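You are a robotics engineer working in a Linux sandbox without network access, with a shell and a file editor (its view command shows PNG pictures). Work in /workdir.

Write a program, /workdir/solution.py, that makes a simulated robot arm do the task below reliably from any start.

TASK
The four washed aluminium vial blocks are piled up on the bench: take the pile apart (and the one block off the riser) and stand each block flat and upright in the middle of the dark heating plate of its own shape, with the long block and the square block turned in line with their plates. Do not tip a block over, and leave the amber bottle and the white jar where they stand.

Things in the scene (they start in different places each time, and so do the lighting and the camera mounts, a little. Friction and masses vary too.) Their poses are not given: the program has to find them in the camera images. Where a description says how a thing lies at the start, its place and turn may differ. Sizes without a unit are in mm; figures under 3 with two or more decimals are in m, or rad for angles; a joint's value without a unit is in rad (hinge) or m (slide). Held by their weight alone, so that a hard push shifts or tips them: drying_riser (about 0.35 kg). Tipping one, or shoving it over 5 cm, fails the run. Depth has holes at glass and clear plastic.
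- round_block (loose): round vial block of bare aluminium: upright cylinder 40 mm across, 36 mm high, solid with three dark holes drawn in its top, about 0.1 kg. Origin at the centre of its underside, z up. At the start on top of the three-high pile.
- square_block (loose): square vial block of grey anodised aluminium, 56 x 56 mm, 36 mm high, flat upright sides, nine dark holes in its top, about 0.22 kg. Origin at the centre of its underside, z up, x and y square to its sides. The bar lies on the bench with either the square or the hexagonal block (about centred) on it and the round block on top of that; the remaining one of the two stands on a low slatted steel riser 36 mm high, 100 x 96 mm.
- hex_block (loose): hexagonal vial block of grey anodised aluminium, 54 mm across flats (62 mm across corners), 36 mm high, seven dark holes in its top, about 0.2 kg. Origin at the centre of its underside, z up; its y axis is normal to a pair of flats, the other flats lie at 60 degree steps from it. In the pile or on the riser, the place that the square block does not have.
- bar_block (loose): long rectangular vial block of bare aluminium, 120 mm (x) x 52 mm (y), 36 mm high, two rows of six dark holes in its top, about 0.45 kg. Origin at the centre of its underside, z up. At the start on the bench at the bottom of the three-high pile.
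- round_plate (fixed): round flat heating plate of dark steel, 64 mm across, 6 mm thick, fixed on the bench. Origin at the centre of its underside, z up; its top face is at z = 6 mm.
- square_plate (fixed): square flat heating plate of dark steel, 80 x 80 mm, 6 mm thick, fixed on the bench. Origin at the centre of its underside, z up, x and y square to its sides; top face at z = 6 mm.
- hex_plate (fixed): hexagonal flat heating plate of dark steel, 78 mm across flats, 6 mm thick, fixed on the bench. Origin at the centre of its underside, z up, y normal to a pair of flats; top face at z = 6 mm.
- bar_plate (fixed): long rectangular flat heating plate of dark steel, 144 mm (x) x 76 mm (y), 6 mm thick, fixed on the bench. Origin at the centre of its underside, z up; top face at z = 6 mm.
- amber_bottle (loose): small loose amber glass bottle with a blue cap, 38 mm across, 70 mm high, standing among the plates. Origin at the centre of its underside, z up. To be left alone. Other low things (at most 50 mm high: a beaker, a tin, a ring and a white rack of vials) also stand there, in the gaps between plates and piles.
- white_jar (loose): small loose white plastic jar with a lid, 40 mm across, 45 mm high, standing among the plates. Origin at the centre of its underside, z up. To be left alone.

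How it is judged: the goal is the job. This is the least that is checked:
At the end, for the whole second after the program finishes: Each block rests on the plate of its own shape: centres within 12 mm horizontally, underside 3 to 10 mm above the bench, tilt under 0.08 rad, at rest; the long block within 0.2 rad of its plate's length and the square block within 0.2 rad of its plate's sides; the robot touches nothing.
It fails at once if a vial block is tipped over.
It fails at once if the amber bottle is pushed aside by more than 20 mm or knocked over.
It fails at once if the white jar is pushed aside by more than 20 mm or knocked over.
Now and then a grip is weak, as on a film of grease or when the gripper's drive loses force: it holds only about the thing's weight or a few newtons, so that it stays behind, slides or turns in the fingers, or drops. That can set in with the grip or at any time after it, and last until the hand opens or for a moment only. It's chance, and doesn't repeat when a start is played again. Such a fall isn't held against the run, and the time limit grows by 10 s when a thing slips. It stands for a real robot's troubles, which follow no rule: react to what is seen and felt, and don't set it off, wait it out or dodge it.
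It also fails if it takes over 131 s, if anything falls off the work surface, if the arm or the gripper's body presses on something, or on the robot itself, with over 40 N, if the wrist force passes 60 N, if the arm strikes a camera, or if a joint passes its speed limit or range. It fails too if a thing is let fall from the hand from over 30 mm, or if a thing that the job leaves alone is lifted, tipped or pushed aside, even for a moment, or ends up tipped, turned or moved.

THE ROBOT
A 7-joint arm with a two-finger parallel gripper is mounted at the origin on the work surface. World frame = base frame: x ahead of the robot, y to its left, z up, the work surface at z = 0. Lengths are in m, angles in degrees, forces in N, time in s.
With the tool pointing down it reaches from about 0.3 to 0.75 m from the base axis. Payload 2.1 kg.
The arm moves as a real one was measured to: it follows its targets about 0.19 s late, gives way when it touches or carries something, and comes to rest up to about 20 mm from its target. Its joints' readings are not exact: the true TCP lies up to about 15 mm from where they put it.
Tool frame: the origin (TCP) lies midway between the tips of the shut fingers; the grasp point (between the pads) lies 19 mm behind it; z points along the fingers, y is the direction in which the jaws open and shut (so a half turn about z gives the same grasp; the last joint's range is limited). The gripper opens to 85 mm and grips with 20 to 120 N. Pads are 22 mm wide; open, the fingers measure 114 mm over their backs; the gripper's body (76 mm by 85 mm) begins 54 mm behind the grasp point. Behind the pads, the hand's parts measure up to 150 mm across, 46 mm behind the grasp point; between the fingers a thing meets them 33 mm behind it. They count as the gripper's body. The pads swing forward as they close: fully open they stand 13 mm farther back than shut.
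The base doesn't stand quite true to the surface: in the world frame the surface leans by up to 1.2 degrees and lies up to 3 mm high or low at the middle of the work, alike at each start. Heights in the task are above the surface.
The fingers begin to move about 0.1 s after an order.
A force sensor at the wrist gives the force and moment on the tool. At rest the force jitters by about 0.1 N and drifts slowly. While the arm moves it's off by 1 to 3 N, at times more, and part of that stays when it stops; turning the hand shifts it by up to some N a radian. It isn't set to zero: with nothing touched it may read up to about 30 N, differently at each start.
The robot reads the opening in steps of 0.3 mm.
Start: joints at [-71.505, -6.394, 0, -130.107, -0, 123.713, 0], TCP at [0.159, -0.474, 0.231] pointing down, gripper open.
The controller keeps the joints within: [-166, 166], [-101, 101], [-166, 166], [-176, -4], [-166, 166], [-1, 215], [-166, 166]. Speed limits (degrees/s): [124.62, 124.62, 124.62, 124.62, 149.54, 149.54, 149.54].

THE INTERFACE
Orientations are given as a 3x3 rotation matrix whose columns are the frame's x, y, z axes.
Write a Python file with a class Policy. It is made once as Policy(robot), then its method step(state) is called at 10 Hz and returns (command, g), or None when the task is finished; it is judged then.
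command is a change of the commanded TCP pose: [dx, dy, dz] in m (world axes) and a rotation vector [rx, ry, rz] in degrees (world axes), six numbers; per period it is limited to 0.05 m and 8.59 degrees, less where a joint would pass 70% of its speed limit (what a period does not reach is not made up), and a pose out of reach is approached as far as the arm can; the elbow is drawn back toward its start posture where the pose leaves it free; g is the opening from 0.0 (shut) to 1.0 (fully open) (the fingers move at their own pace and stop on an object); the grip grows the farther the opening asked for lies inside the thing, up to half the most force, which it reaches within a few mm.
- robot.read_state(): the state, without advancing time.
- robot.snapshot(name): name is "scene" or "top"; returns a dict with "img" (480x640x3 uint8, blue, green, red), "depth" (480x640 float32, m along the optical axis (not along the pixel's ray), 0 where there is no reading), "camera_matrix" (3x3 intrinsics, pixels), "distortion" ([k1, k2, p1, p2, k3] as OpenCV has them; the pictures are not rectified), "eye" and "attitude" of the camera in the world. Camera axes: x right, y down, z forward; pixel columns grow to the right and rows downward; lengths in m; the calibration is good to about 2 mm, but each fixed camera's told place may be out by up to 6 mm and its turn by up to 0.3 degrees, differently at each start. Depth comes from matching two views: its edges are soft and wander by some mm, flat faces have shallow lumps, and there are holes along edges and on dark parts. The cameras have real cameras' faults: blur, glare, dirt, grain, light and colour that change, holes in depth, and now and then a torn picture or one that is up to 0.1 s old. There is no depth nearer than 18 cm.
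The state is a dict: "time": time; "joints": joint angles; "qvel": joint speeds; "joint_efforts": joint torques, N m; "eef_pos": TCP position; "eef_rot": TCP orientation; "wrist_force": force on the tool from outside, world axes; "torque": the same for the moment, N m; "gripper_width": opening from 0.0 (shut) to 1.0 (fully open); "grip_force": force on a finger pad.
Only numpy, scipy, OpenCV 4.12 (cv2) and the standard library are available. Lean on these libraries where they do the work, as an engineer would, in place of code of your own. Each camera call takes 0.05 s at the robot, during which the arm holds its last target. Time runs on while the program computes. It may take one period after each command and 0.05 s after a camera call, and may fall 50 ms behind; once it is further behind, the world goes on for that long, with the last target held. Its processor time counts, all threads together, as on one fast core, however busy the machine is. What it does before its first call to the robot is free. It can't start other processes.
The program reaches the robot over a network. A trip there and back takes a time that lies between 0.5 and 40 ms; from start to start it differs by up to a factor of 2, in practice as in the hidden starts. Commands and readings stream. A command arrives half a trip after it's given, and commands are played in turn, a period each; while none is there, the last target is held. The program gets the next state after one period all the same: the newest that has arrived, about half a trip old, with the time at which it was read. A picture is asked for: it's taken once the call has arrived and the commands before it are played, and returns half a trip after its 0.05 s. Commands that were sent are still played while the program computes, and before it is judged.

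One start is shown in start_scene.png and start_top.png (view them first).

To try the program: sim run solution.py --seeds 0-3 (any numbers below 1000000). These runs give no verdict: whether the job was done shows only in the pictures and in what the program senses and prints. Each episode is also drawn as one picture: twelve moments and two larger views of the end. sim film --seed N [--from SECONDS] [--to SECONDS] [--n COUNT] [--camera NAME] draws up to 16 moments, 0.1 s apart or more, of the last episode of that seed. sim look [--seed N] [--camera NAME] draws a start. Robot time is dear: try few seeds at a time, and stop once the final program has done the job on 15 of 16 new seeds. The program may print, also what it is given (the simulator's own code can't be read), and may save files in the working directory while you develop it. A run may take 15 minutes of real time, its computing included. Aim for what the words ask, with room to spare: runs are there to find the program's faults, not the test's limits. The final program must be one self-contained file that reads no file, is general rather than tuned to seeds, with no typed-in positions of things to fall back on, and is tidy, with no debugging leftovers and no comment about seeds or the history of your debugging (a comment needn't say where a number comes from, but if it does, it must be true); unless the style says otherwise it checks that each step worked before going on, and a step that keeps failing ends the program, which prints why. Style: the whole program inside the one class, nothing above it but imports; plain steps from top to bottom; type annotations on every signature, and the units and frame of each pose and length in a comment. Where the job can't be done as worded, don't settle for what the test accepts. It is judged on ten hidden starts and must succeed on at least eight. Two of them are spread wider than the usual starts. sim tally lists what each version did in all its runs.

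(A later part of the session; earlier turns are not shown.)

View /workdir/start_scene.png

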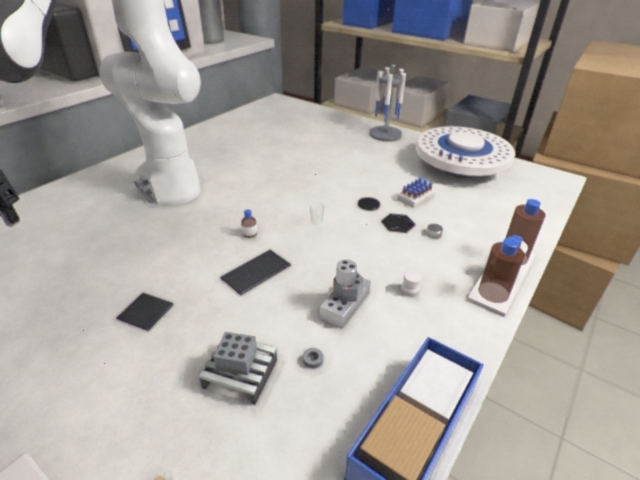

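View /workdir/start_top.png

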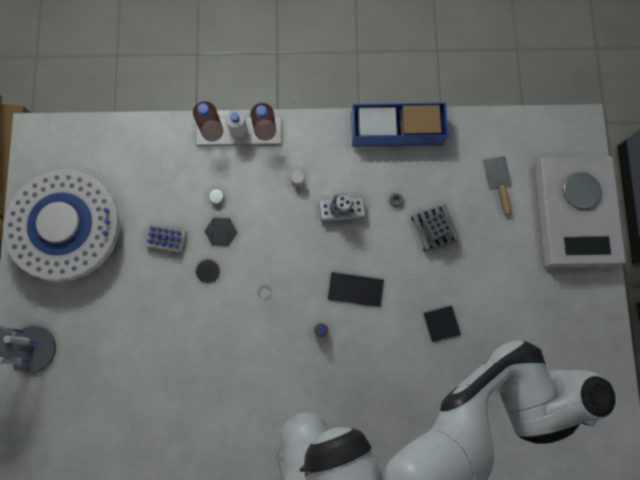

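```bash
cd /workdir/dev; python3 - <<'E'
from ed import ed
s=open('../solution.py').read()
ed(s[s.index("    def _place("):s.index("    def _set_down(")],
'''    def _place(self, kind: str, aim_off: np.ndarray) -> Generator[Any, None, bool]:
        """Carry the gripped block to its plate and set it down, aiming off by `aim_off` (m); True if it got there."""
        origin = self.goal.copy()
        target = self._grip_pose(kind, self.plates[kind]) + aim_off
        target[:2] -= self.TOUCH_GIVE * target[:2] / np.linalg.norm(target[:2])
        route = self._route(kind, target)
        yield from self._hoist(route[0, 2], 0.1, self.TRIM_SIDEWAYS)
        yield from self._wait(2)
        firm = self.state["grip_force"] > self.FIRM_GRIP
        if firm:
            for pose in route:
                if not self._holds(kind):
                    break
                yield self._command(pose)
        if self._holds(kind):
            yield from self._set_down(target if firm else origin)
        if not self._holds(kind):
            print(f"The {kind} block slipped out of the fingers at {self.state['time']:.1f} s.")
            return False
        yield from self._move_fingers(self._wide(kind))
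        if not firm:
            print(f"The grip on the {kind} block went weak as it was lifted, so it was set back.")
            return False
        self.blocks[kind] = self.plates[kind].copy()
        self.jaws[kind] = self._axes(target[3])[:, 1]
        return True

''',
'self.state["grip_force"] < 15.0','self.state["grip_force"] < self.FIRM_GRIP',
'''    GRIP_HEIGHT =''','''    FIRM_GRIP = 45.0  # N on a pad; a sound grip gives about 60
    GRIP_HEIGHT =''',
'''    def _wide(''','''    def _holds(self, kind: str) -> bool:
        """Whether a block that was gripped is still between the fingers."""
        return self._gap() > self.BLOCKS[kind][0]

    def _wide(''',
"the block is not felt to touch its plate","the block is not felt to touch down",
'''np.arctan2(*(scene["eye"] - place)[1::-1])''','''self._bearing(scene["eye"] - place)''',
"np.arctan2(*sites[0, ::-1])","self._bearing(sites[0])",
"np.arctan2(self.goal[1], self.goal[0])","self._bearing(self.goal)",
"np.arctan2(pose[1], pose[0])","self._bearing(pose)",
"np.arctan2(ends[:, 1], ends[:, 0])","self._bearing(ends)",
"np.arctan2(path[:, 1], path[:, 0])","self._bearing(path)",
'''    def _lag(''','''    @staticmethod
    def _bearing(points: np.ndarray) -> Any:
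        """The azimuth (rad, from x towards y) of a point or pose, or of each of several."""
        return np.arctan2(points[..., 1], points[..., 0])

    def _lag(''',
"radii = np.hypot(*np.array([self.goal, target]).T[:2])","radii = np.hypot(*self.goal[:2]), np.hypot(*target[:2])")
E
cd ..; awk 'length>120{print FNR": "length}' solution.py; wc -l solution.py; cat solution.py | sed -n 1,400p
```

```bash
cd /workdir; sed -n '400,$p' solution.py
```

```bash
cd /workdir; (sh dev/r.sh 108; sh dev/r.sh 130; sh dev/r.sh 14-17) | grep -v drawn | cut -c1-220; python3 dev/m.py 6
```

View /workdir/pics/m.png

```text
336: 121
803 solution.py
from typing import Any, Generator, Iterator, Optional

import cv2
import numpy as np
from scipy import ndimage, optimize, spatial
from scipy.spatial.transform import Rotation


class Policy:
    """Moves four vial blocks from the pile and the riser onto their heating plates.

    Lengths are in m, angles in rad, forces in N and times in s unless a comment says otherwise.
    The bench frame is the world frame as the top camera sees it, leaned so that the bench is z = 0.
    A pose is [x, y, z, yaw] in the bench frame: of the middle of a block's underside, of the middle
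    of a plate's top face, or of the TCP with the tool pointing down (yaw is that of the tool's x axis).
    """

    # The things, each in its own frame (m, rad).
    BLOCK_HEIGHT = 0.036
    PLATE_HEIGHT = 0.006
    RISER_HEIGHT = 0.036
    HOLE_RADIUS = 0.005
    # Outlines, as the distances (m) from the middle to sides whose normals are evenly spaced, the first along y.
    BLOCKS = {"round": [0.020] * 24, "square": [0.028] * 4, "hex": [0.027] * 6, "bar": [0.026, 0.060] * 2}
    PLATES = {"round": [0.032] * 24, "square": [0.040] * 4, "hex": [0.039] * 6, "bar": [0.038, 0.072] * 2}
    HOLES = {
        "round": [(0.010 * np.cos(a), 0.010 * np.sin(a)) for a in np.arange(3) * 2 * np.pi / 3],
        "square": [(0.017 * i, 0.017 * j) for i in (-1, 0, 1) for j in (-1, 0, 1)],
        "hex": [(0.0, 0.0)] + [(0.0175 * np.sin(a), 0.0175 * np.cos(a)) for a in np.arange(6) * np.pi / 3],
        "bar": [(0.018 * (i - 2.5), 0.010 * j) for i in range(6) for j in (-1, 1)],
    }
    OUTLINE_TURN = {"round": np.pi / 12, "square": np.pi / 2, "hex": np.pi / 3, "bar": np.pi}  # maps it onto itself
    PATTERN_TURN = {**OUTLINE_TURN, "round": 2 * np.pi / 3}

    # The work: a ring about the base axis, a little wider than the arm's reach (m, bench frame).
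    WORK_RADII = (0.25, 0.78)
    WORK_MIDDLE = np.array([0.5, 0.0, 0.0])
    TALLEST = 0.135  # m above the bench; whatever is higher is not a thing of the job

    # The arm and the hand.
    FULL_OPENING = 0.085  # m
    PAD_WIDTH = 0.022  # m
    # Boxes about the open hand: half size along the tool's x and y, and underside above the TCP (m).
    HAND_BOXES = ((0.014, 0.057, 0.0), (0.020, 0.075, 0.035), (0.045, 0.045, 0.070))
    FIRM_GRIP = 45.0  # N on a pad; a sound grip gives about 60
    GRIP_HEIGHT = 0.006  # m, TCP above the underside of the block that it holds
    CRUISE_HEIGHT = 0.155  # m, TCP above the bench: clear of the full pile
    CARRY_GAP = 0.050  # m under a carried block: enough even if the arm sags and the block slides in the fingers
    TOUCH_GIVE = 0.002  # m by which the wrist gives, away from the base, as a block touches down
    FREE_SPEED = 0.40  # m/s
    CARRY_SPEED = 0.28  # m/s
    BASE_SPEED = 1.0  # rad/s
    WRIST_SPEED = 1.4  # rad/s
    WRIST_RANGE = 2.4  # rad each way
    # Share of the lag taken up in a period: x, y, z, then about x, y, z. The tilt goes slowly, as the wrist sticks.
    TRIM = np.array([0.25, 0.25, 0.25, 0.07, 0.07, 0.25])
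    TRIM_SIDEWAYS = TRIM * [1, 1, 0, 1, 1, 1]

    # The job.
    ROUGH = (0.010, 0.15)  # m, rad: a block this near to its place is left until all are on their plates
    FINE = (0.006, 0.06)  # m, rad: then one farther off than this is set down again
    LAST_FINE_START = 102.0  # s; leaves time for that and for a slip
    TRIES = 5
    LEAST_MATCH = 0.6  # correlation with its drawing at which a thing counts as seen

    def __init__(self, robot: Any) -> None:
        self.robot = robot
        self.cameras: dict[str, dict] = {}
        self.lean = Rotation.identity()  # turns the bench frame into the world frame, about WORK_MIDDLE
        self.hand_fit = np.zeros((3, 3))  # see `_hand_error`
        self.plates: dict[str, np.ndarray] = {}  # poses
        self.blocks: dict[str, np.ndarray] = {}  # poses, as last seen or as expected
        self.jaws: dict[str, np.ndarray] = {}  # direction (bench frame) of the jaws that set each block down
        self.relief = np.empty(0)  # the point (m, bench frame) last seen at each top pixel with the arm out of the way
        self.bare_relief = np.empty(0)  # the same without the block that was gripped last
        self.sag = np.zeros(6)  # added to the goal so that the arm gets there: shift (m) and rotation vector (rad)
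        self.opening = self.FULL_OPENING  # m, asked of the fingers
        self._sense(robot.read_state())
        self.goal = np.append(self.tcp, self.turn.as_euler("xyz")[2])  # TCP pose
        self.sent_place = self.state["eef_pos"].copy()  # m, commanded TCP in the world frame
        self.sent_turn = Rotation.from_matrix(self.state["eef_rot"])
        self.steps = self._job()

    def step(self, state: dict) -> Optional[tuple[np.ndarray, float]]:
        """The next command of the job, or None when it is done or has been given up."""
        self._sense(state)
        try:
            return next(self.steps, None)
        except RuntimeError as reason:
            print(f"Stopped at {state['time']:.1f} s: {reason}.")
            return None

    # ------------------------------------------------------------------ the job

    def _job(self) -> Iterator:
        """The whole job, one command at a time."""
        order = yield from self._survey()
        yield from self._calibrate_hand()
        for done, kind in enumerate(order, 1):
            yield from self._deliver(kind, order[done:done + 1] or order, self.ROUGH)
        for kind in order:
            yield from self._deliver(kind, order, self.FINE)
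        for kind in order:
            distance, twist = self._miss(kind)
            print(f"The {kind} block stands on its plate, {distance * 1000:.1f} mm and {twist:.3f} rad off.")

    def _survey(self) -> Generator[Any, None, list[str]]:
        """Find the bench, the plates and the piles; return the order in which to move the blocks."""
        self.opening = 0.0
        yield from self._swing(self._aside())
        for tries_left in (2, 1, 0):
            yield from self._wait(3)
            self.cameras, self.plates, self.blocks = {}, {}, {}
            top, scene = self._photograph("top", 5), self._photograph("scene", 3)
            self.lean = Rotation.from_rotvec((self._level(top) + self._level(scene)) / 2)
            self.relief = self._cloud(top)
            try:
                order = self._find_piles()
                self._find_plates(("top",), 0.93)
                self._align_scene_camera()
                self._find_plates(("top", "scene"), 0.85)  # those that glint or lie in a shadow
                if len(self.plates) < len(self.PLATES):
                    raise RuntimeError(f"of the plates only these were found: {sorted(self.plates)}")
                break
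            except RuntimeError:
                if not tries_left:
                    raise
        self._fill_relief()
        self.blocks[order[1]] = self.blocks["round"] - [0.0, 0.0, self.BLOCK_HEIGHT, 0.0]
        self.blocks["bar"] = self.blocks["round"] - [0.0, 0.0, 2 * self.BLOCK_HEIGHT, 0.0]
        return order

    def _calibrate_hand(self) -> Iterator:
        """Show the shut fingers to the scene camera across the work, and fit `hand_fit` to what it sees."""
        backdrop = self.cameras["scene"]["grey"]
        stations = [(0.44, -0.8), (0.63, -0.45), (0.44, -0.15), (0.63, 0.15), (0.60, 0.6), (0.44, 0.75)]  # m, rad
        sights = []
        for count, (radius, azimuth) in enumerate(stations + stations[-2::-1]):
            if count >= len(stations) and len(sights) >= 4:
                break
            yield from self._swing(self._showing_pose(self._polar(radius, azimuth)[:3], backdrop))
            yield from self._wait(5)
            seen = self._see_fingertips()
            if seen is not None:
                sights.append([*(seen - self.WORK_MIDDLE)[:2], 1.0, *(seen - self.tcp)])
        if len(sights) < 4:
            raise RuntimeError("the scene camera does not find the fingertips")
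        terms, errors = np.hsplit(np.array(sights), 2)

        def misfit(fit: np.ndarray) -> np.ndarray:
            # Sightings are good to about 1.5 mm, and the error changes by about 10 mm a metre.
            return np.append((terms @ fit.reshape(3, 3) - errors) / 0.0015, fit[:6] / 0.01)

        start = np.append(np.zeros(6), np.median(errors, axis=0))
        fit = optimize.least_squares(misfit, start, loss="soft_l1", x_scale=0.01).x
        if np.median(np.linalg.norm(terms @ fit.reshape(3, 3) - errors, axis=1)) > 0.006:
            raise RuntimeError("the sightings of the fingertips do not agree")
        self.hand_fit = fit.reshape(3, 3)
        self.goal[:3] += self._hand_error(self.goal)

    def _deliver(self, kind: str, watched: list[str], tolerance: tuple[float, float]) -> Iterator:
        """Move a block until it is seen on its plate within `tolerance` (m, rad); keep the `watched` ones in view."""
        aim_off = np.zeros(4)  # m, bench frame; makes up for a miss along the jaws, which a new grip would repeat
        for tries_left in range(self.TRIES, -1, -1):
            yield from self._locate(kind)
            if not tries_left or self.state["time"] > self.LAST_FINE_START:
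                tolerance = self.ROUGH
            shift = (self.blocks[kind] - self.plates[kind])[:3]
            if np.less(self._miss(kind), tolerance).all() and abs(shift[2]) < 0.01:
                return
            if not tries_left:
                raise RuntimeError(f"the {kind} block is not on its plate after {self.TRIES} tries")
            jaws = self.jaws.pop(kind, np.zeros(3))
            if np.linalg.norm(shift) < 0.015:
                aim_off[:3] -= jaws * (shift @ jaws)
            placed = (yield from self._pick(kind, aim_off)) and (yield from self._place(kind, aim_off))
            yield from self._withdraw()
            yield from self._look(self._viewing_pose([*watched, kind]) if placed else self._aside())

    def _miss(self, kind: str) -> tuple[float, float]:
        """How far (m) a block is from its plate's middle and, where that matters, how far out of line (rad)."""
        miss = self.blocks[kind] - self.plates[kind]
        twist = abs(self._wrap(miss[3], self.OUTLINE_TURN[kind])) if kind in ("square", "bar") else 0.0
        return float(np.linalg.norm(miss[:2])), twist

    def _locate(self, kind: str) -> Iterator:
        """Find a block in the last top picture where it is expected, or else wherever it has fallen."""
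        for _ in range(3):
            score, pose = self._spot_block(kind, self.blocks[kind])
            if score < self.LEAST_MATCH:
                score, pose = self._spot_fallen_block(kind)
            if score > self.LEAST_MATCH:
                self.blocks[kind] = pose
                return
            yield from self._look(self._aside())
        raise RuntimeError(f"the {kind} block is not seen standing upright anywhere")

    def _pick(self, kind: str, aim_off: np.ndarray) -> Generator[Any, None, bool]:
        """Grip a block from above, aiming off by `aim_off` (m, bench frame); True if the fingers hold it."""
        block = self.blocks[kind]
        width = 2 * self.BLOCKS[kind][0]
        self._erase_from_relief(kind)
        grip = self._grip_pose(kind, block) + aim_off
        self.opening = self._wide(kind)
        yield from self._swing(np.array([*grip[:2], self.CRUISE_HEIGHT, grip[3]]))
        yield from self._wait(2)
        yield from self._hoist(block[2] + self.BLOCK_HEIGHT + 0.012, 0.15, self.TRIM_SIDEWAYS)
        yield from self._wait(3)
        yield from self._settle(0.003)
        if (yield from self._feel_down(grip[2], 0.07, 5.0)):
            print(f"The fingers met something on the way down to the {kind} block.")
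            return False
        yield from self._settle(0.0015)
        yield from self._move_fingers(0.0)
        if abs(self._gap() - width) > 0.005 or self.state["grip_force"] < self.FIRM_GRIP:
            print(f"Bad grip on the {kind} block: {self._gap() * 1000:.0f} mm, {self.state['grip_force']:.0f} N.")
            yield from self._move_fingers(self._wide(kind))
            return False
        return True

    def _place(self, kind: str, aim_off: np.ndarray) -> Generator[Any, None, bool]:
        """Carry the gripped block to its plate and set it down, aiming off by `aim_off` (m); True if it got there."""
        origin = self.goal.copy()
        target = self._grip_pose(kind, self.plates[kind]) + aim_off
        target[:2] -= self.TOUCH_GIVE * target[:2] / np.linalg.norm(target[:2])
        route = self._route(kind, target)
        yield from self._hoist(route[0, 2], 0.1, self.TRIM_SIDEWAYS)
        yield from self._wait(2)
        firm = self.state["grip_force"] > self.FIRM_GRIP
        if firm:
            for pose in route:
                if not self._holds(kind):
                    break
                yield self._command(pose)
        if self._holds(kind):
            yield from self._set_down(target if firm else origin)
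        if not self._holds(kind):
            print(f"The {kind} block slipped out of the fingers at {self.state['time']:.1f} s.")
            return False
        yield from self._move_fingers(self._wide(kind))
        if not firm:
            print(f"The grip on the {kind} block went weak as it was lifted, so it was set back.")
            return False
        self.blocks[kind] = self.plates[kind].copy()
        self.jaws[kind] = self._axes(target[3])[:, 1]
        return True

    def _set_down(self, target: np.ndarray) -> Iterator:
        """Lower the held block until it is felt to stand, which should be at the TCP pose `target`."""
        yield from self._wait(2)
        yield from self._hoist(target[2] + 0.034, 0.12, self.TRIM_SIDEWAYS)
        yield from self._wait(3)
        yield from self._settle(0.005)
        if (yield from self._feel_down(target[2] + 0.009, 0.045, 3.0)):
            return  # it had slid down in the fingers
        yield from self._settle(0.0015, self.TRIM_SIDEWAYS)
        if not (yield from self._feel_down(target[2] - 0.035, 0.025, 2.0)):
            raise RuntimeError("the block is not felt to touch down")

    def _withdraw(self) -> Iterator:
        """Raise the empty hand to cruising height, slowly while the fingers may still be beside a block."""
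        yield from self._hoist(min(self.goal[2] + 0.03, self.CRUISE_HEIGHT), 0.06, self.TRIM_SIDEWAYS)
        yield from self._hoist(self.CRUISE_HEIGHT, 0.25, self.TRIM_SIDEWAYS)

    def _look(self, pose: np.ndarray) -> Iterator:
        """Move the TCP to a pose, take a top picture and bring the relief up to date where the arm leaves it free."""
        yield from self._swing(pose)
        yield from self._wait(2)
        points = self._cloud(self._photograph("top", 3))
        hidden = ndimage.maximum_filter(points[..., 2] > self.TALLEST, 17) | np.isnan(points[..., 2])
        self.relief[~hidden] = points[~hidden]

    # ------------------------------------------------------------------ planning

    def _polar(self, radius: float, azimuth: float, wrist: float = 0.0) -> np.ndarray:
        """The TCP pose at cruising height at `radius` (m) and `azimuth` (rad) from the base, turned by `wrist` more."""
        return np.array([radius * np.cos(azimuth), radius * np.sin(azimuth), self.CRUISE_HEIGHT, azimuth + wrist])

    def _wrist(self) -> float:
        """The goal's yaw less its azimuth (rad), which is what the last joint has to turn."""
        return float(self._wrap(self.goal[3] - self._bearing(self.goal)))

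    def _aside(self) -> np.ndarray:
        """A TCP pose to the right of the base, from which the arm hides none of the work."""
        return self._polar(0.42, -1.5, self._wrist()) + [0.0, 0.0, 0.05, 0.0]

    def _viewing_pose(self, kinds: list[str]) -> np.ndarray:
        """The TCP pose that hides none of some blocks from the top camera with the least detour to the first."""
        eye = self.cameras["top"]["eye"]
        sites = np.array([self.blocks[kind][:2] for kind in kinds])
        sight_lines = np.vstack([sites + (eye[:2] - sites) * height / eye[2] for height in (0.15, 0.45, 0.7)])
        onward = self._polar(np.hypot(*sites[0]), self._bearing(sites[0]), self._wrist())
        poses = [self._aside()]
        for radius in (0.34, 0.42, 0.5):
            for azimuth in np.arange(-1.3, 1.35, 0.1):
                pose = self._polar(radius, azimuth, self._wrist())
                along = np.clip(sight_lines @ pose[:2] / radius ** 2, 0.0, 1.0)
                if np.linalg.norm(sight_lines - np.outer(along, pose[:2]), axis=1).min() > 0.19:
                    poses.append(pose)
        return poses[np.argmin([self._swing_time(self.goal, pose, self.FREE_SPEED)
                                + self._swing_time(pose, onward, self.FREE_SPEED) for pose in poses])]

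    def _over_plate(self, points: np.ndarray) -> np.ndarray:
        """Which of the points (m, bench frame) lie over a plate or its rim."""
        return np.any([self._outside(self.PLATES[kind], (points - pose[:3]) @ self._axes(pose[3])) < 0.005
                       for kind, pose in self.plates.items()], axis=0)

    def _fill_relief(self) -> None:
        """Fill the relief's holes: level with the plates on them, and elsewhere as high as glassware may stand."""
        top = self.cameras["top"]
        holes = np.isnan(self.relief[..., 2])
        rays = top["rays"][holes] @ top["attitude"].T
        on_bench = top["eye"] - rays * top["eye"][2] / rays[:, 2:]
        heights = np.where(self._over_plate(on_bench), self.PLATE_HEIGHT, 0.05)[:, None]
        self.relief[holes] = on_bench + rays * heights / rays[:, 2:]
        self.bare_relief = self.relief.copy()

    def _erase_from_relief(self, kind: str) -> None:
        """Make `bare_relief` the relief as it will be once a block is lifted."""
        pose = self.blocks[kind]
        near = np.linalg.norm(self.relief[..., :2] - pose[:2], axis=-1) < 0.1
        points = self.relief[near]
        under = self._outside(self.BLOCKS[kind], (points - pose[:3]) @ self._axes(pose[3])) < 0.018
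        points[under, 2] = np.minimum(points[under, 2], pose[2])
        self.bare_relief = self.relief.copy()
        self.bare_relief[near] = points

    def _obstacles(self, floor: float) -> np.ndarray:
        """The points (m, bench frame) of the things around the work that stand higher than `floor` (m)."""
        points = self.bare_relief[::2, ::2].reshape(-1, 3)
        points = points[(points[:, 2] > floor) & (points[:, 2] < 0.2) & (points[:, 0] > 0.1)
                        & (np.hypot(points[:, 0], points[:, 1]) > 0.2)]
        return points[~self._over_plate(points) | (points[:, 2] > 0.026)]  # lower points on a plate are depth lumps

    def _grip_pose(self, kind: str, pose: np.ndarray) -> np.ndarray:
        """The TCP pose across two sides of a block at `pose` with most room for the hand and least turn of the wrist."""
        place = pose[:3] + [0.0, 0.0, self.GRIP_HEIGHT]
        azimuth = self._bearing(pose)
        wrists = self._wrap(pose[3] - azimuth + np.arange(0.0, 2 * np.pi - 0.01, self.OUTLINE_TURN[kind]))
        wrists = wrists[np.abs(wrists) < self.WRIST_RANGE]
        points = self._obstacles(max(pose[2], self.PLATE_HEIGHT) + 0.008) - place
        points = points[np.hypot(points[:, 0], points[:, 1]) < 0.13]
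        costs = []
        for wrist in wrists:
            x, y, z = (points @ self._axes(azimuth + wrist)).T
            room = min(np.max([np.abs(x) - half_x, np.abs(y) - half_y, underside - z], axis=0).min(initial=0.035)
                       for half_x, half_y, underside in self.HAND_BOXES)
            costs.append(-room / 0.005 + abs(wrist - self._wrist()) + 0.3 * abs(wrist))
        return np.append(place, azimuth + wrists[np.argmin(costs)])

    def _route(self, kind: str, target: np.ndarray) -> np.ndarray:
        """TCP poses, one a period, that carry a block to above `target`: low, and over free bench where possible."""
        points = self._obstacles(0.014)
        tree = spatial.KDTree(points[:, :2])
        radii = np.hypot(*self.goal[:2]), np.hypot(*target[:2])
        best_cost, best = np.inf, None
        for bow in (0.0, -0.04, 0.04, -0.08, 0.08, -0.13, 0.13, -0.2):
            seconds = self._swing_time(self.goal, target, self.CARRY_SPEED, bow)
            route = self._arc(self.goal, target, np.append(0.0, self._ramp(seconds)), bow)
            reach = np.hypot(route[:, 0], route[:, 1])
            if reach.min() < min(0.33, *radii) - 0.001 or reach.max() > max(0.70, *radii) + 0.001:
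                continue
            under_block, under_hand = (
                np.array([points[near, 2].max(initial=self.PLATE_HEIGHT)
                          for near in tree.query_ball_point(route[:, :2], radius)])
                for radius in (self._radius(self.BLOCKS[kind]) + 0.035, 0.11))
            needed = np.maximum(under_block + self.CARRY_GAP + self.GRIP_HEIGHT, under_hand)
            needed[0] = max(needed[0], self.goal[2] + self.CARRY_GAP)
            periods_apart = np.abs(np.subtract.outer(*[np.arange(len(route))] * 2))
            route[:, 2] = (needed - 0.01 * np.maximum(periods_apart - 1, 0)).max(axis=1)
            cost = seconds + 5.0 * np.sum(under_block - self.PLATE_HEIGHT)
            if cost < best_cost:
                best_cost, best = cost, route
        return best

    # ------------------------------------------------------------------ moving the arm

    def _sense(self, state: dict) -> None:
        """Keep a state, with the TCP that it reads (`tcp`, m, and `turn`) in the bench frame, not yet corrected."""
        self.state = state
        self.tcp = self.lean.inv().apply(state["eef_pos"] - self.WORK_MIDDLE) + self.WORK_MIDDLE
        self.turn = self.lean.inv() * Rotation.from_matrix(state["eef_rot"])

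    @staticmethod
    def _wrap(angle: Any, period: float = 2 * np.pi) -> Any:
        """An angle or array of angles (rad) brought within half a period of zero."""
        return (angle + period / 2) % period - period / 2

    @staticmethod
    def _bearing(points: np.ndarray) -> Any:
        """The azimuth (rad, from x towards y) of a point or pose, or of each of several."""
        return np.arctan2(points[..., 1], points[..., 0])

    def _lag(self) -> np.ndarray:
        """What the TCP lacks of its goal: shift (m) and rotation vector (rad), bench frame."""
        upright = Rotation.from_euler("xz", [np.pi, self.goal[3]])
        shift = self.goal[:3] - self.tcp - self._hand_error(self.goal)
        return np.append(shift, (upright * self.turn.inv()).as_rotvec())

    def _command(self, goal: np.ndarray, trim: Any = 0.0) -> tuple[np.ndarray, float]:
```

```text
    def _command(self, goal: np.ndarray, trim: Any = 0.0) -> tuple[np.ndarray, float]:
        """One period's command towards a TCP pose; `trim` is the share of `_lag` to add to the sag."""
        self.sag += trim * self._lag()
        self.goal = np.array(goal)
        place = self.goal[:3] - self._hand_error(self.goal) + self.sag[:3]
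        place = self.lean.apply(place - self.WORK_MIDDLE) + self.WORK_MIDDLE
        turn = self.lean * Rotation.from_rotvec(self.sag[3:]) * Rotation.from_euler("xz", [np.pi, goal[3]])
        command = np.append(place - self.sent_place, (turn * self.sent_turn.inv()).as_rotvec(degrees=True))
        self.sent_place, self.sent_turn = place, turn
        return command, self.opening / self.FULL_OPENING

    def _wait(self, periods: int) -> Iterator:
        """Hold the goal for some periods."""
        for _ in range(periods):
            yield self._command(self.goal)

    @staticmethod
    def _ramp(seconds: float) -> np.ndarray:
        """The share of a move done after each period, for one that would take `seconds` at its top speed."""
        rise = int(np.clip(np.ceil(seconds * 10), 2, 6))
        speeds = np.convolve(np.ones(max(int(np.ceil(seconds * 10)), 2)), np.ones(rise))
        return np.cumsum(speeds) / speeds.sum()

    def _arc(self, start: np.ndarray, end: np.ndarray, shares: np.ndarray, bow: float = 0.0) -> np.ndarray:
        """TCP poses at `shares` of a swing about the base from one pose to another, bowed outward by `bow` (m)."""
        ends = np.array([start, end])
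        azimuths = self._bearing(ends)
        polar = np.column_stack([np.hypot(ends[:, 0], ends[:, 1]), azimuths, ends[:, 2],
                                 self._wrap(ends[:, 3] - azimuths)])
        radius, azimuth, height, wrist = (polar[0] + np.outer(shares, polar[1] - polar[0])).T
        radius = radius + bow * np.sin(np.pi * shares)
        return np.column_stack([radius * np.cos(azimuth), radius * np.sin(azimuth), height, azimuth + wrist])

    def _swing_time(self, start: np.ndarray, end: np.ndarray, speed: float, bow: float = 0.0) -> float:
        """How long (s) an `_arc` takes within `speed` (m/s) and the speeds allowed to the base and wrist joints."""
        path = self._arc(start, end, np.linspace(0.0, 1.0, 11), bow)
        azimuths = self._bearing(path)
        return 10 * max(np.linalg.norm(np.diff(path[:, :3], axis=0), axis=1).max() / speed,
                        abs(azimuths[1] - azimuths[0]) / self.BASE_SPEED,
                        abs(path[1, 3] - path[0, 3] - azimuths[1] + azimuths[0]) / self.WRIST_SPEED)

    def _swing(self, end: np.ndarray) -> Iterator:
        """Move the empty hand along an `_arc` to a TCP pose."""
        for pose in self._arc(self.goal, end, self._ramp(self._swing_time(self.goal, end, self.FREE_SPEED))):
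            yield self._command(pose)

    def _hoist(self, height: float, speed: float, trim: Any = 0.0) -> Iterator:
        """Move the TCP straight up or down to `height` (m above the bench) at up to `speed` (m/s)."""
        start = self.goal.copy()
        for share in self._ramp(abs(height - start[2]) / speed):
            yield self._command(start + [0.0, 0.0, share * (height - start[2]), 0.0], trim)

    def _settle(self, tolerance: float, trim: np.ndarray = TRIM) -> Iterator:
        """Take up the sag until the TCP is within `tolerance` (m) of its goal, or as near as it comes."""
        for _ in range(14):
            lag = self._lag() * (trim > 0.0)
            if np.linalg.norm(lag[:3]) < tolerance and abs(lag[5]) < 0.02:
                return
            yield self._command(self.goal, trim)
        if np.linalg.norm(lag[:3]) > 0.012:
            raise RuntimeError(f"the arm does not reach {self.goal[:3].round(3)}")

    def _feel_down(self, height: float, speed: float, limit: float) -> Generator[Any, None, bool]:
        """Lower the TCP to `height` (m above the bench) at `speed` (m/s); True if it met `limit` (N) and stopped."""
        free = []
        before = self.tcp[2]
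        for z in np.append(np.arange(self.goal[2], height, -speed / 10)[1:], [height] * 4):
            if len(free) < 4:  # the arm follows late, so it has met nothing yet
                free.append(self.state["wrist_force"][2])
            push = self.state["wrist_force"][2] - np.median(free)
            stalled = before - self.tcp[2] < speed / 30
            before = self.tcp[2]
            if push > limit and stalled or push > 3 * limit:
                self.goal[2] -= self._lag()[2]
                yield from self._wait(1)
                return True
            trim = self.TRIM_SIDEWAYS if push < limit / 2 else 0.0
            yield self._command(np.array([*self.goal[:2], z, self.goal[3]]), trim)
        return False

    def _gap(self) -> float:
        """The distance (m) between the pads."""
        return self.state["gripper_width"] * self.FULL_OPENING

    def _holds(self, kind: str) -> bool:
        """Whether a block that was gripped is still between the fingers."""
        return self._gap() > self.BLOCKS[kind][0]

    def _wide(self, kind: str) -> float:
        """The opening (m) with which the fingers come to a block and leave it."""
        return min(2 * self.BLOCKS[kind][0] + 0.036, self.FULL_OPENING)

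    def _move_fingers(self, opening: float) -> Iterator:
        """Ask for an `opening` (m) and wait until the fingers have stopped."""
        self.opening = opening
        yield from self._wait(3)
        for _ in range(10):
            before = self._gap()
            yield from self._wait(1)
            if abs(self._gap() - before) < 0.0005:
                return

    # ------------------------------------------------------------------ where the hand really is

    def _hand_error(self, place: np.ndarray) -> np.ndarray:
        """Where the cameras see the TCP less where the arm reads it (m, bench frame), near a place or pose."""
        return np.append(place[:2] - self.WORK_MIDDLE[:2], 1.0) @ self.hand_fit

    def _showing_pose(self, place: np.ndarray, backdrop: np.ndarray) -> np.ndarray:
        """A TCP pose near `place` (m, bench frame) that shows the fingers side on against an even `backdrop` image."""
        scene = self.cameras["scene"]
        yaw = self._bearing(scene["eye"] - place)
        axes = self._axes(yaw)[:, [1, 2, 0]]
        places = place + np.pad(self._grid(0.04, 0.02).reshape(-1, 2), ((0, 0), (0, 1)))
        patches = [self._patch(scene, backdrop, spot + [0.0, 0.0, 0.01], axes, 0.036, 0.003) for spot in places]
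        return np.append(places[np.argmin([patch.std() / (patch.mean() + 1.0) for patch in patches])], yaw)

    def _see_fingertips(self) -> Optional[np.ndarray]:
        """Where the scene camera sees the TCP (m, bench frame); the fingers must be shut and side on to it."""
        scene = self._photograph("scene", 2)
        tool = self.turn.as_matrix()
        toward = tool[:, 0] * np.sign(tool[:, 0] @ (scene["eye"] - self.tcp))
        axes = np.column_stack([tool[:, 1], -tool[:, 2], toward])  # across the jaws, up the fingers, to the camera
        to_face = toward * self.PAD_WIDTH / 2
        half, reach, pitch = 0.03, 0.04, 0.001  # m
        across, up = np.moveaxis(self._grid(half, pitch), -1, 0)
        pads = np.maximum(np.abs(across) - 0.007, -up)
        backs = np.maximum(np.abs(across) - 0.0125, 0.0045 - up)
        outside = np.minimum(pads, backs)
        patch = self._patch(scene, scene["grey"], self.tcp + to_face, axes, half + reach, pitch)
        scores = self._correlate(patch, np.tanh(outside / 0.002), outside < 0.008)
        best = np.unravel_index(scores.argmax(), scores.shape)
        tip = self.tcp + to_face + axes[:, :2] @ self._grid(reach, pitch)[best]
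        face = self._patch(scene, self._cloud(scene), tip + 0.022 * axes[:, 1], axes, 0.007, pitch)
        nearer = (face.reshape(-1, 3) - tip) @ toward
        nearer = nearer[np.abs(nearer) < reach]
        if scores[best] < 0.8 or len(nearer) < 60:
            return None
        ray = scene["eye"] - tip
        too_far = 0.002  # m by which the depth of the thin fingers reads long
        return tip + ray * (np.median(nearer) / (ray @ toward) + too_far / np.linalg.norm(ray)) - to_face

    # ------------------------------------------------------------------ cameras

    def _photograph(self, name: str, count: int) -> dict:
        """Merge some pictures into the camera's rectified `grey` and `depth` (m, NaN where there is none)."""
        shots = [self.robot.snapshot(name) for _ in range(count)]
        if name not in self.cameras:
            told = shots[0]
            matrix = told["camera_matrix"]
            rows, columns = np.indices(told["depth"].shape)
            self.cameras[name] = {
                "matrix": matrix,
                "maps": cv2.initUndistortRectifyMap(
                    matrix, told["distortion"], None, matrix, rows.shape[::-1], cv2.CV_32FC1),
                "rays": np.dstack([columns, rows, np.ones_like(rows)]) @ np.linalg.inv(matrix).T,  # camera frame
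                "eye": told["eye"].copy(),  # m; like the attitude, in the world frame until `_level` is done
                "attitude": told["attitude"].copy(),
                "depth_scale": 1.0,
            }
        camera = self.cameras[name]
        grey = np.median([cv2.cvtColor(shot["img"], cv2.COLOR_BGR2GRAY) for shot in shots], axis=0)
        depths = np.array([shot["depth"] for shot in shots])
        readings = (depths > 0).sum(axis=0)
        depth = np.where(readings > 0, depths.sum(axis=0) / np.maximum(readings, 1), np.nan)
        camera["grey"] = cv2.remap(grey.astype(np.float32), *camera["maps"], cv2.INTER_CUBIC)
        camera["depth"] = cv2.remap(depth.astype(np.float32), *camera["maps"], cv2.INTER_NEAREST)
        return camera

    @staticmethod
    def _cloud(camera: dict) -> np.ndarray:
        """The point (m, in the frame of the camera's eye and attitude) seen at each pixel."""
        rays = camera["rays"] @ camera["attitude"].T
        return camera["eye"] + rays * (camera["depth"] * camera["depth_scale"])[..., None]

    def _in_work(self, points: np.ndarray) -> np.ndarray:
        """Which of the points (m, bench frame) lie over the work."""
        radius = np.hypot(points[..., 0], points[..., 1])
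        return (radius > self.WORK_RADII[0]) & (radius < self.WORK_RADII[1]) & (points[..., 0] > 0.1)

    def _level(self, camera: dict) -> np.ndarray:
        """Turn and scale a camera so that it sees the bench at z = 0; return the bench's lean (rad, world axes)."""
        points = self._cloud(camera)[::3, ::3]
        points = points[self._in_work(points) & (np.abs(points[..., 2]) < 0.05)] - self.WORK_MIDDLE
        terms = np.column_stack([points[:, :2], np.ones(len(points))])
        on_bench = np.ones(len(points), bool)
        for band in (0.015, 0.008, 0.005, 0.005, 0.005):
            plane = np.linalg.lstsq(terms[on_bench], points[on_bench, 2], rcond=None)[0]
            on_bench = np.abs(terms @ plane - points[:, 2]) < band
        lean = np.array([plane[1], -plane[0], 0.0])
        upright = Rotation.from_rotvec(-lean).as_matrix()
        camera["eye"] = upright @ (camera["eye"] - self.WORK_MIDDLE) + self.WORK_MIDDLE
        camera["attitude"] = upright @ camera["attitude"]
        camera["depth_scale"] = camera["eye"][2] / (camera["eye"][2] - plane[2])
        return lean

    @staticmethod
    def _axes(yaw: float) -> np.ndarray:
        """The axes (columns, bench frame) of an upright frame turned by `yaw` (rad)."""
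        cos, sin = np.cos(yaw), np.sin(yaw)
        return np.array([[cos, -sin, 0.0], [sin, cos, 0.0], [0.0, 0.0, 1.0]])

    @staticmethod
    def _grid(half: float, pitch: float) -> np.ndarray:
        """The [u, v] (m from its middle) of each cell of a square patch that reaches `half` (m) each way."""
        cells = round(half / pitch)
        return np.dstack(np.meshgrid(*[np.arange(-cells, cells + 1) * pitch] * 2))

    @staticmethod
    def _patch(camera: dict, image: np.ndarray, middle: np.ndarray, axes: np.ndarray,
               half: float, pitch: float) -> np.ndarray:
        """An image resampled on `_grid`, laid on the first two `axes` about `middle` (m, bench frame)."""
        cells = round(half / pitch)
        steps = axes[:, :2] * pitch
        corner = middle - cells * steps.sum(axis=1) - camera["eye"]
        warp = camera["matrix"] @ camera["attitude"].T @ np.column_stack([steps, corner])
        return cv2.warpPerspective(image, warp, (2 * cells + 1,) * 2, borderMode=cv2.BORDER_REPLICATE,
                                   flags=cv2.INTER_LINEAR | cv2.WARP_INVERSE_MAP)

    # ------------------------------------------------------------------ finding things

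    @staticmethod
    def _outside(sides: list, points: np.ndarray) -> np.ndarray:
        """How far (m) points (m, in the outline's frame) lie outside an outline; negative inside."""
        angles = np.arange(len(sides)) * 2 * np.pi / len(sides)
        return (points[..., :2] @ np.array([-np.sin(angles), np.cos(angles)]) - sides).max(axis=-1)

    def _drawing(self, kind: str, is_plate: bool, yaw: float, pitch: float) -> tuple[np.ndarray, np.ndarray]:
        """How a plate or a block's top turned by `yaw` looks on `_grid` of `pitch` (m), and the cells that count."""
        sides = (self.PLATES if is_plate else self.BLOCKS)[kind]
        points = self._grid(self._radius(sides) + 0.008 * is_plate, pitch) @ self._axes(yaw)[:2, :2]
        outside = self._outside(sides, points)
        if is_plate:
            light, counts = outside, np.abs(outside) < 0.008
        else:
            light = np.linalg.norm(points[:, :, None] - self.HOLES[kind], axis=-1).min(axis=-1) - self.HOLE_RADIUS
            counts = outside < -0.003
        return np.tanh(light / 0.003), counts

    @staticmethod
    def _radius(sides: list) -> float:
        """The distance (m) from an outline's middle to its corners."""
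        return float(np.hypot(*sides[:2]) if len(sides) == 4 else sides[0] / np.cos(np.pi / len(sides)))

    @staticmethod
    def _correlate(patch: np.ndarray, drawing: np.ndarray, counts: np.ndarray) -> np.ndarray:
        """Normalised correlation over the cells that count; faster than matchTemplate's own mask, and 0 on blanks."""
        weights = (counts / counts.sum()).astype(np.float32)
        pattern = ((drawing - drawing[counts].mean()) / drawing[counts].std() * weights).astype(np.float32)
        patch = patch - patch.mean()
        mean = cv2.matchTemplate(patch, weights, cv2.TM_CCORR)
        variance = cv2.matchTemplate(patch ** 2, weights, cv2.TM_CCORR) - mean ** 2
        return cv2.matchTemplate(patch, pattern, cv2.TM_CCORR) / np.sqrt(np.maximum(variance, 1.0))

    def _search(self, camera: dict, kind: str, is_plate: bool, middle: np.ndarray, reach: float,
                yaws: np.ndarray, pitch: float) -> tuple[np.ndarray, np.ndarray]:
        """The best correlation with a thing's drawing, and its pose, at each cell of a level grid.

        The grid has cells of `pitch` (m) and reaches `reach` (m) each way from `middle` (m, bench frame).
        """
        offsets = self._grid(reach, pitch)
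        scores = []
        for yaw in yaws:
            drawing, counts = self._drawing(kind, is_plate, yaw, pitch)
            half = (len(offsets) // 2 + len(drawing) // 2) * pitch
            patch = self._patch(camera, camera["grey"], middle, np.eye(3), half, pitch)
            scores.append(self._correlate(patch, drawing, counts))
        scores = np.array(scores)
        poses = np.dstack([middle[:2] + offsets, np.full(offsets.shape[:2], middle[2]), yaws[scores.argmax(axis=0)]])
        return scores.max(axis=0), poses

    def _refine(self, camera: dict, kind: str, is_plate: bool, pose: np.ndarray) -> tuple[float, np.ndarray]:
        """The correlation and pose (bench frame) of the drawing that fits best near `pose`, at the same height."""
        pitch = 0.0015  # m
        drawing, counts = self._drawing(kind, is_plate, 0.0, pitch)
        pattern = (drawing[counts] - drawing[counts].mean()) / drawing[counts].std() / counts.sum()
        units = np.array([[0.002, 0.0, 0.0, 0.0], [0.0, 0.002, 0.0, 0.0], [0.0, 0.0, 0.0, 0.06]])

        def misfit(change: np.ndarray) -> float:
            trial = pose + change @ units
            patch = self._patch(camera, camera["grey"], trial[:3], self._axes(trial[3]),
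                                len(drawing) // 2 * pitch, pitch)
            return -float(patch[counts] @ pattern) / max(float(patch[counts].std()), 1.0)

        best = optimize.minimize(misfit, np.zeros(3), method="Nelder-Mead",
                                 options={"initial_simplex": np.eye(4, 3), "xatol": 0.05, "fatol": 1e-3})
        return -best.fun, pose + best.x @ units

    def _plate_guesses(self, camera: dict, kind: str) -> list[np.ndarray]:
        """The poses, at half a plate's height, of the flat places on the bench that look most like a plate."""
        middle = self.WORK_MIDDLE + [0.0, 0.0, self.PLATE_HEIGHT / 2]
        reach, pitch = 0.66, 0.005  # m
        heights = np.nan_to_num(self.relief[..., 2]).astype(np.float32)
        flat = ndimage.uniform_filter(self._patch(self.cameras["top"], heights, middle, np.eye(3), reach, pitch), 9)
        yaws = np.arange(0.0, self.OUTLINE_TURN[kind] - 0.1, np.pi / 18)
        scores, poses = self._search(camera, kind, True, middle, reach, yaws, pitch)
        peaks = (scores == ndimage.maximum_filter(scores, 13)) & (flat < 0.02) & self._in_work(poses)
        return list(poses[peaks][np.argsort(-scores[peaks])[:6]])

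    def _fit_plate(self, camera: dict, kind: str, guess: np.ndarray) -> tuple[float, np.ndarray]:
        """Like `_refine`, with a correlation of zero for a dark thing that is smaller than the plate."""
        score, pose = self._refine(camera, kind, True, guess)
        half, pitch = self._radius(self.PLATES[kind]) + 0.008, 0.002  # m
        outside = self._outside(self.PLATES[kind], self._grid(half, pitch))
        patch = self._patch(camera, camera["grey"], pose[:3], self._axes(pose[3]), half, pitch)
        around, rim, core = (np.median(patch[np.abs(outside - offset) < 0.002]) for offset in (0.006, -0.005, -0.014))
        return score * (around - rim > 0.6 * (around - core)), pose

    def _find_plates(self, names: tuple[str, ...], least: float) -> None:
        """Add the plates still missing that the named cameras together see with a correlation over `least`."""
        cameras = [self.cameras[name] for name in names]
        finds = []
        for kind in [kind for kind in self.PLATES if kind not in self.plates]:
            for guess in [guess for camera in cameras for guess in self._plate_guesses(camera, kind)]:
                scores, poses = map(np.array, zip(*[self._fit_plate(camera, kind, guess) for camera in cameras]))
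                pose = poses[scores.argmax()]
                agree = np.linalg.norm(poses[:, :2] - pose[:2], axis=1) < 0.008
                finds.append((np.tanh(np.arctanh(scores[agree].clip(0.0, 0.999)).sum()), pose, kind))
        for index in np.argsort([-find[0] for find in finds]):
            score, pose, kind = finds[index]
            taken = any(np.linalg.norm(pose[:2] - other[:2]) < 0.06 for other in self.plates.values())
            if score > least and kind not in self.plates and not taken:
                self.plates[kind] = pose + [0.0, 0.0, self.PLATE_HEIGHT / 2, 0.0]

    def _align_scene_camera(self) -> None:
        """Shift and turn the scene camera so that it sees the plates and blocks where the top camera does."""
        scene = self.cameras["scene"]
        marks = [(kind, True, pose - [0.0, 0.0, self.PLATE_HEIGHT / 2, 0.0]) for kind, pose in self.plates.items()]
        marks += [(kind, False, pose + [0.0, 0.0, self.BLOCK_HEIGHT, 0.0]) for kind, pose in self.blocks.items()]
        sights = []
        for kind, is_plate, pose in marks:
            scores, poses = self._search(scene, kind, is_plate, pose[:3], 0.032, pose[3:], 0.002)
            score, seen = self._refine(scene, kind, is_plate, poses[np.unravel_index(scores.argmax(), scores.shape)])
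            if score > 0.7:
                sights.append([*pose[:3], *(seen[:3] - scene["eye"]), 0.001 + 0.015 * (1.0 - score)])
        if len(sights) < 2:
            raise RuntimeError("the scene camera does not see what the top camera sees")
        places, rays, doubts = np.split(np.array(sights), [3, 6], axis=1)

        def misfit(change: np.ndarray) -> np.ndarray:
            eye = scene["eye"] + change[:3]
            turned = rays @ self._axes(change[3]).T
            seen = eye + turned * (places[:, 2:] - eye[2]) / turned[:, 2:]
            return np.append((seen - places)[:, :2] / doubts, change / [0.015, 0.015, 0.006, 0.008])

        change = optimize.least_squares(misfit, np.zeros(4), loss="soft_l1", x_scale=0.01).x
        scene["depth_scale"] *= 1.0 + change[2] / scene["eye"][2]
        scene["eye"] = scene["eye"] + change[:3]
        scene["attitude"] = self._axes(change[3]) @ scene["attitude"]

    def _find_piles(self) -> list[str]:
        """Find the top block of the pile and the block on the riser; return the order in which to move the blocks."""
        heights = np.nan_to_num(self.relief[..., 2])
        labels, count = ndimage.label((heights > 0.056) & (heights < self.TALLEST) & self._in_work(self.relief))
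        finds = {"round": [], "square": [], "hex": []}
        for label in np.flatnonzero(np.bincount(labels.ravel())[1:] > 100) + 1:
            points = self.relief[labels == label]
            summit = np.percentile(points[:, 2], 90)
            middle = points[points[:, 2] > summit - 0.015].mean(axis=0)
            is_pile = summit > 2.5 * self.BLOCK_HEIGHT
            level = 2 * self.BLOCK_HEIGHT if is_pile else self.RISER_HEIGHT
            for kind in ("round",) if is_pile else ("square", "hex"):
                finds[kind].append(self._match_block(kind, np.append(middle[:2], level)))
        scores = {kind: max((find[0] for find in found), default=0.0) for kind, found in finds.items()}
        on_riser, in_pile = ("square", "hex") if scores["square"] > scores["hex"] else ("hex", "square")
        for kind in ("round", on_riser):
            if scores[kind] < self.LEAST_MATCH:
                raise RuntimeError(f"the {kind} block was not found")
            self.blocks[kind] = finds[kind][np.argmax([find[0] for find in finds[kind]])][1]
        return ["round", in_pile, on_riser, "bar"]

    def _match_block(self, kind: str, near: np.ndarray, reach: float = 0.036) -> tuple[float, np.ndarray]:
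        """The correlation and pose of a block's holes within `reach` (m) of the pose `near`, at its height."""
        top = self.cameras["top"]
        yaws = np.arange(0.0, self.PATTERN_TURN[kind] - 0.01, np.pi / 24)
        scores, poses = self._search(top, kind, False, near[:3] + [0.0, 0.0, self.BLOCK_HEIGHT], reach, yaws, 0.002)
        score, pose = self._refine(top, kind, False, poses[np.unravel_index(scores.argmax(), scores.shape)])
        return score, pose - [0.0, 0.0, self.BLOCK_HEIGHT, 0.0]

    def _top_height(self, pose: np.ndarray) -> float:
        """The height (m above the bench) that the relief shows at the middle of the top of a block at `pose`."""
        middle = pose[:3] + [0.0, 0.0, self.BLOCK_HEIGHT]
        return float(np.median(self._patch(self.cameras["top"], self.relief[..., 2], middle, np.eye(3), 0.01, 0.002)))

    def _spot_block(self, kind: str, near: np.ndarray, reach: float = 0.036) -> tuple[float, np.ndarray]:
        """Like `_match_block`, with a correlation of zero unless the relief shows the block at that height."""
        score, pose = self._match_block(kind, near, reach)
        return score * (abs(self._top_height(pose) - pose[2] - self.BLOCK_HEIGHT) < 0.018), pose

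    def _spot_fallen_block(self, kind: str) -> tuple[float, np.ndarray]:
        """The correlation and pose of the best match for a block among the places that have risen since the grip."""
        risen = self.relief[..., 2] - self.bare_relief[..., 2] > self.BLOCK_HEIGHT / 2
        labels, _ = ndimage.label(risen & (self.bare_relief[..., 2] > -0.02) & (self.relief[..., 0] > 0.1))
        best = (0.0, self.blocks[kind])
        floors = np.array([0.0, self.BLOCK_HEIGHT, 2 * self.BLOCK_HEIGHT]) + self.PLATE_HEIGHT / 2
        for label in np.flatnonzero(np.bincount(labels.ravel())[1:] > 50) + 1:
            points = self.relief[labels == label]
            level = max(np.percentile(points[:, 2], 80) - self.BLOCK_HEIGHT, 0.0)
            floor = floors[np.abs(floors - level).argmin()]
            near = np.append(points[:, :2].mean(axis=0), floor if abs(floor - level) < 0.01 else level)
            score, pose = self._spot_block(kind, near, 0.05)
            if score > best[0]:
                best = (score, pose)
        return best
```

```text
seed 108: ran (82.04 s, 1.12 s of it while the program computed)
  peaks (forces smoothed over 0.04 s; joint_speed as a share of its limit): {'wrist_N': 10.8, 'joint_speed': 0.51}
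  printed:
    tag 21008905
    cal 12.7 [-8.1 -3.7 -1.7] [2.0, 0.6, 1.3, 0.5, 3.1, 2.2]
    The round block stands on its plate, 1.5 mm and 0.000 rad off.
    The hex block stands on its plate, 1.5 mm and 0.000 rad off.
    The square block stands on its plate, 4.1 mm and 0.009 rad off.
    The bar block stands on its plate, 3.1 mm and 0.003 rad off.
    rooms [282, 26, 72, 34, 62, 30, 60, 59] touch [1, 2, 0, 2]
    dips []
1 run
seed 130: ran (107.9 s, 1.06 s of it while the program computed)
  peaks (forces smoothed over 0.04 s; joint_speed as a share of its limit): {'wrist_N': 10.48, 'joint_speed': 0.59}
  printed:
    tag 19495999
    cal 12.9 [-5.9  8.4 -4. ] [0.7, 1.2, 1.1, 0.4, 1.0, 0.7]
    The grip on the hex block went weak as it was lifted, so it was set back.
    The round block stands on its plate, 2.0 mm and 0.000 rad off.
    The hex block stands on its plate, 2.0 mm and 0.000 rad off.
    The square block stands on its plate, 2.7 mm and 0.001 rad off.
    The bar block stands on its plate, 3.7 mm and 0.001 rad off.
    rooms [155, 64, 97, 14, 95, 15, 158, 53, 70, 87] touch [1, 29, 1, 3, 3]
    dips [(34.6, 34), (34.7, 34), (34.8, 34), (34.9, 34), (35.0, 34), (35.1, 34), (35.2, 34), (35.3, 34), (35.4, 34), (35.5, 34), (35.6, 34), (35.7, 34), (35.8, 34), (35.9, 34), (36.0, 34), (36.1, 34), (36.2, 34), (36.3,
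1 run
seed 14: ran (86.69 s, 0.86 s of it while the program computed)
  peaks (forces smoothed over 0.04 s; joint_speed as a share of its limit): {'wrist_N': 10.37, 'joint_speed': 0.51}
  printed:
    tag 21408182
    cal 12.8 [-9.6  6.  -2.8] [0.9, 0.7, 2.5, 0.3, 1.6, 3.7]
    The round block stands on its plate, 2.6 mm and 0.000 rad off.
    The hex block stands on its plate, 1.2 mm and 0.000 rad off.
    The square block stands on its plate, 2.9 mm and 0.008 rad off.
    The bar block stands on its plate, 2.0 mm and 0.008 rad off.
    rooms [235, 35, 34, 32, 72, 47, 49, 49] touch [-1, 0, 0, 1]
    dips []
seed 15: ran (98.95 s, 0.95 s of it while the program computed)
  peaks (forces smoothed over 0.04 s; joint_speed as a share of its limit): {'wrist_N': 10.23, 'joint_speed': 0.44}
  printed:
    tag 19038922
    cal 12.9 [-7.4  5.6 -3.6] [2.2, 0.9, 2.7, 3.1, 1.8, 1.2]
    The grip on the round block went weak as it was lifted, so it was set back.
    The round block stands on its plate, 2.8 mm and 0.000 rad off.
    The hex block stands on its plate, 4.3 mm and 0.000 rad off.
    The square block stands on its plate, 2.9 mm and 0.012 rad off.
    The bar block stands on its plate, 2.7 mm and 0.015 rad off.
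    rooms [523, 88, 525, 79, 117, 59, 90, 32, 80, 50] touch [68, -3, 4, -3, 0]
    dips [(19.4, 21), (19.5, 19), (19.6, 19), (19.7, 19), (19.8, 19), (19.9, 19), (20.0, 19), (20.1, 19), (20.2, 19), (20.3, 19), (20.4, 19), (20.5, 19), (20.6, 19), (20.7, 19), (20.8, 19), (20.9, 19), (21.0, 19), (21.1,
seed 16: ran (88.41 s, 0.85 s of it while the program computed)
  peaks (forces smoothed over 0.04 s; joint_speed as a share of its limit): {'wrist_N': 9.49, 'joint_speed': 0.54}
  printed:
    tag 19244646
    cal 12.9 [-11.8  -4.7  -3.1] [1.2, 0.6, 1.2, 1.2, 1.2, 0.9]
    The round block stands on its plate, 1.5 mm and 0.000 rad off.
    The square block stands on its plate, 1.4 mm and 0.006 rad off.
    The hex block stands on its plate, 3.4 mm and 0.000 rad off.
    The bar block stands on its plate, 1.9 mm and 0.010 rad off.
    rooms [177, 36, 84, 28, 65, 35, 83, 20] touch [1, 2, -2, 0]
    dips []
seed 17: ran (87.65 s, 1.26 s of it while the program computed)
  peaks (forces smoothed over 0.04 s; joint_speed as a share of its limit): {'wrist_N': 9.79, 'joint_speed': 0.58}
  printed:
    tag 22089788
    cal 13.2 [-14.2   9.5  -1.9] [2.1, 1.0, 1.6, 1.2, 1.3, 0.9]
    The round block stands on its plate, 0.4 mm and 0.000 rad off.
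    The square block stands on its plate, 2.5 mm and 0.001 rad off.
    The hex block stands on its plate, 4.6 mm and 0.000 rad off.
    The bar block stands on its plate, 2.4 mm and 0.001 rad off.
    rooms [307, 41, 36, 37, 43, 59, -9, 34] touch [1, -1, 0, 3]
    dips []
4 run
```

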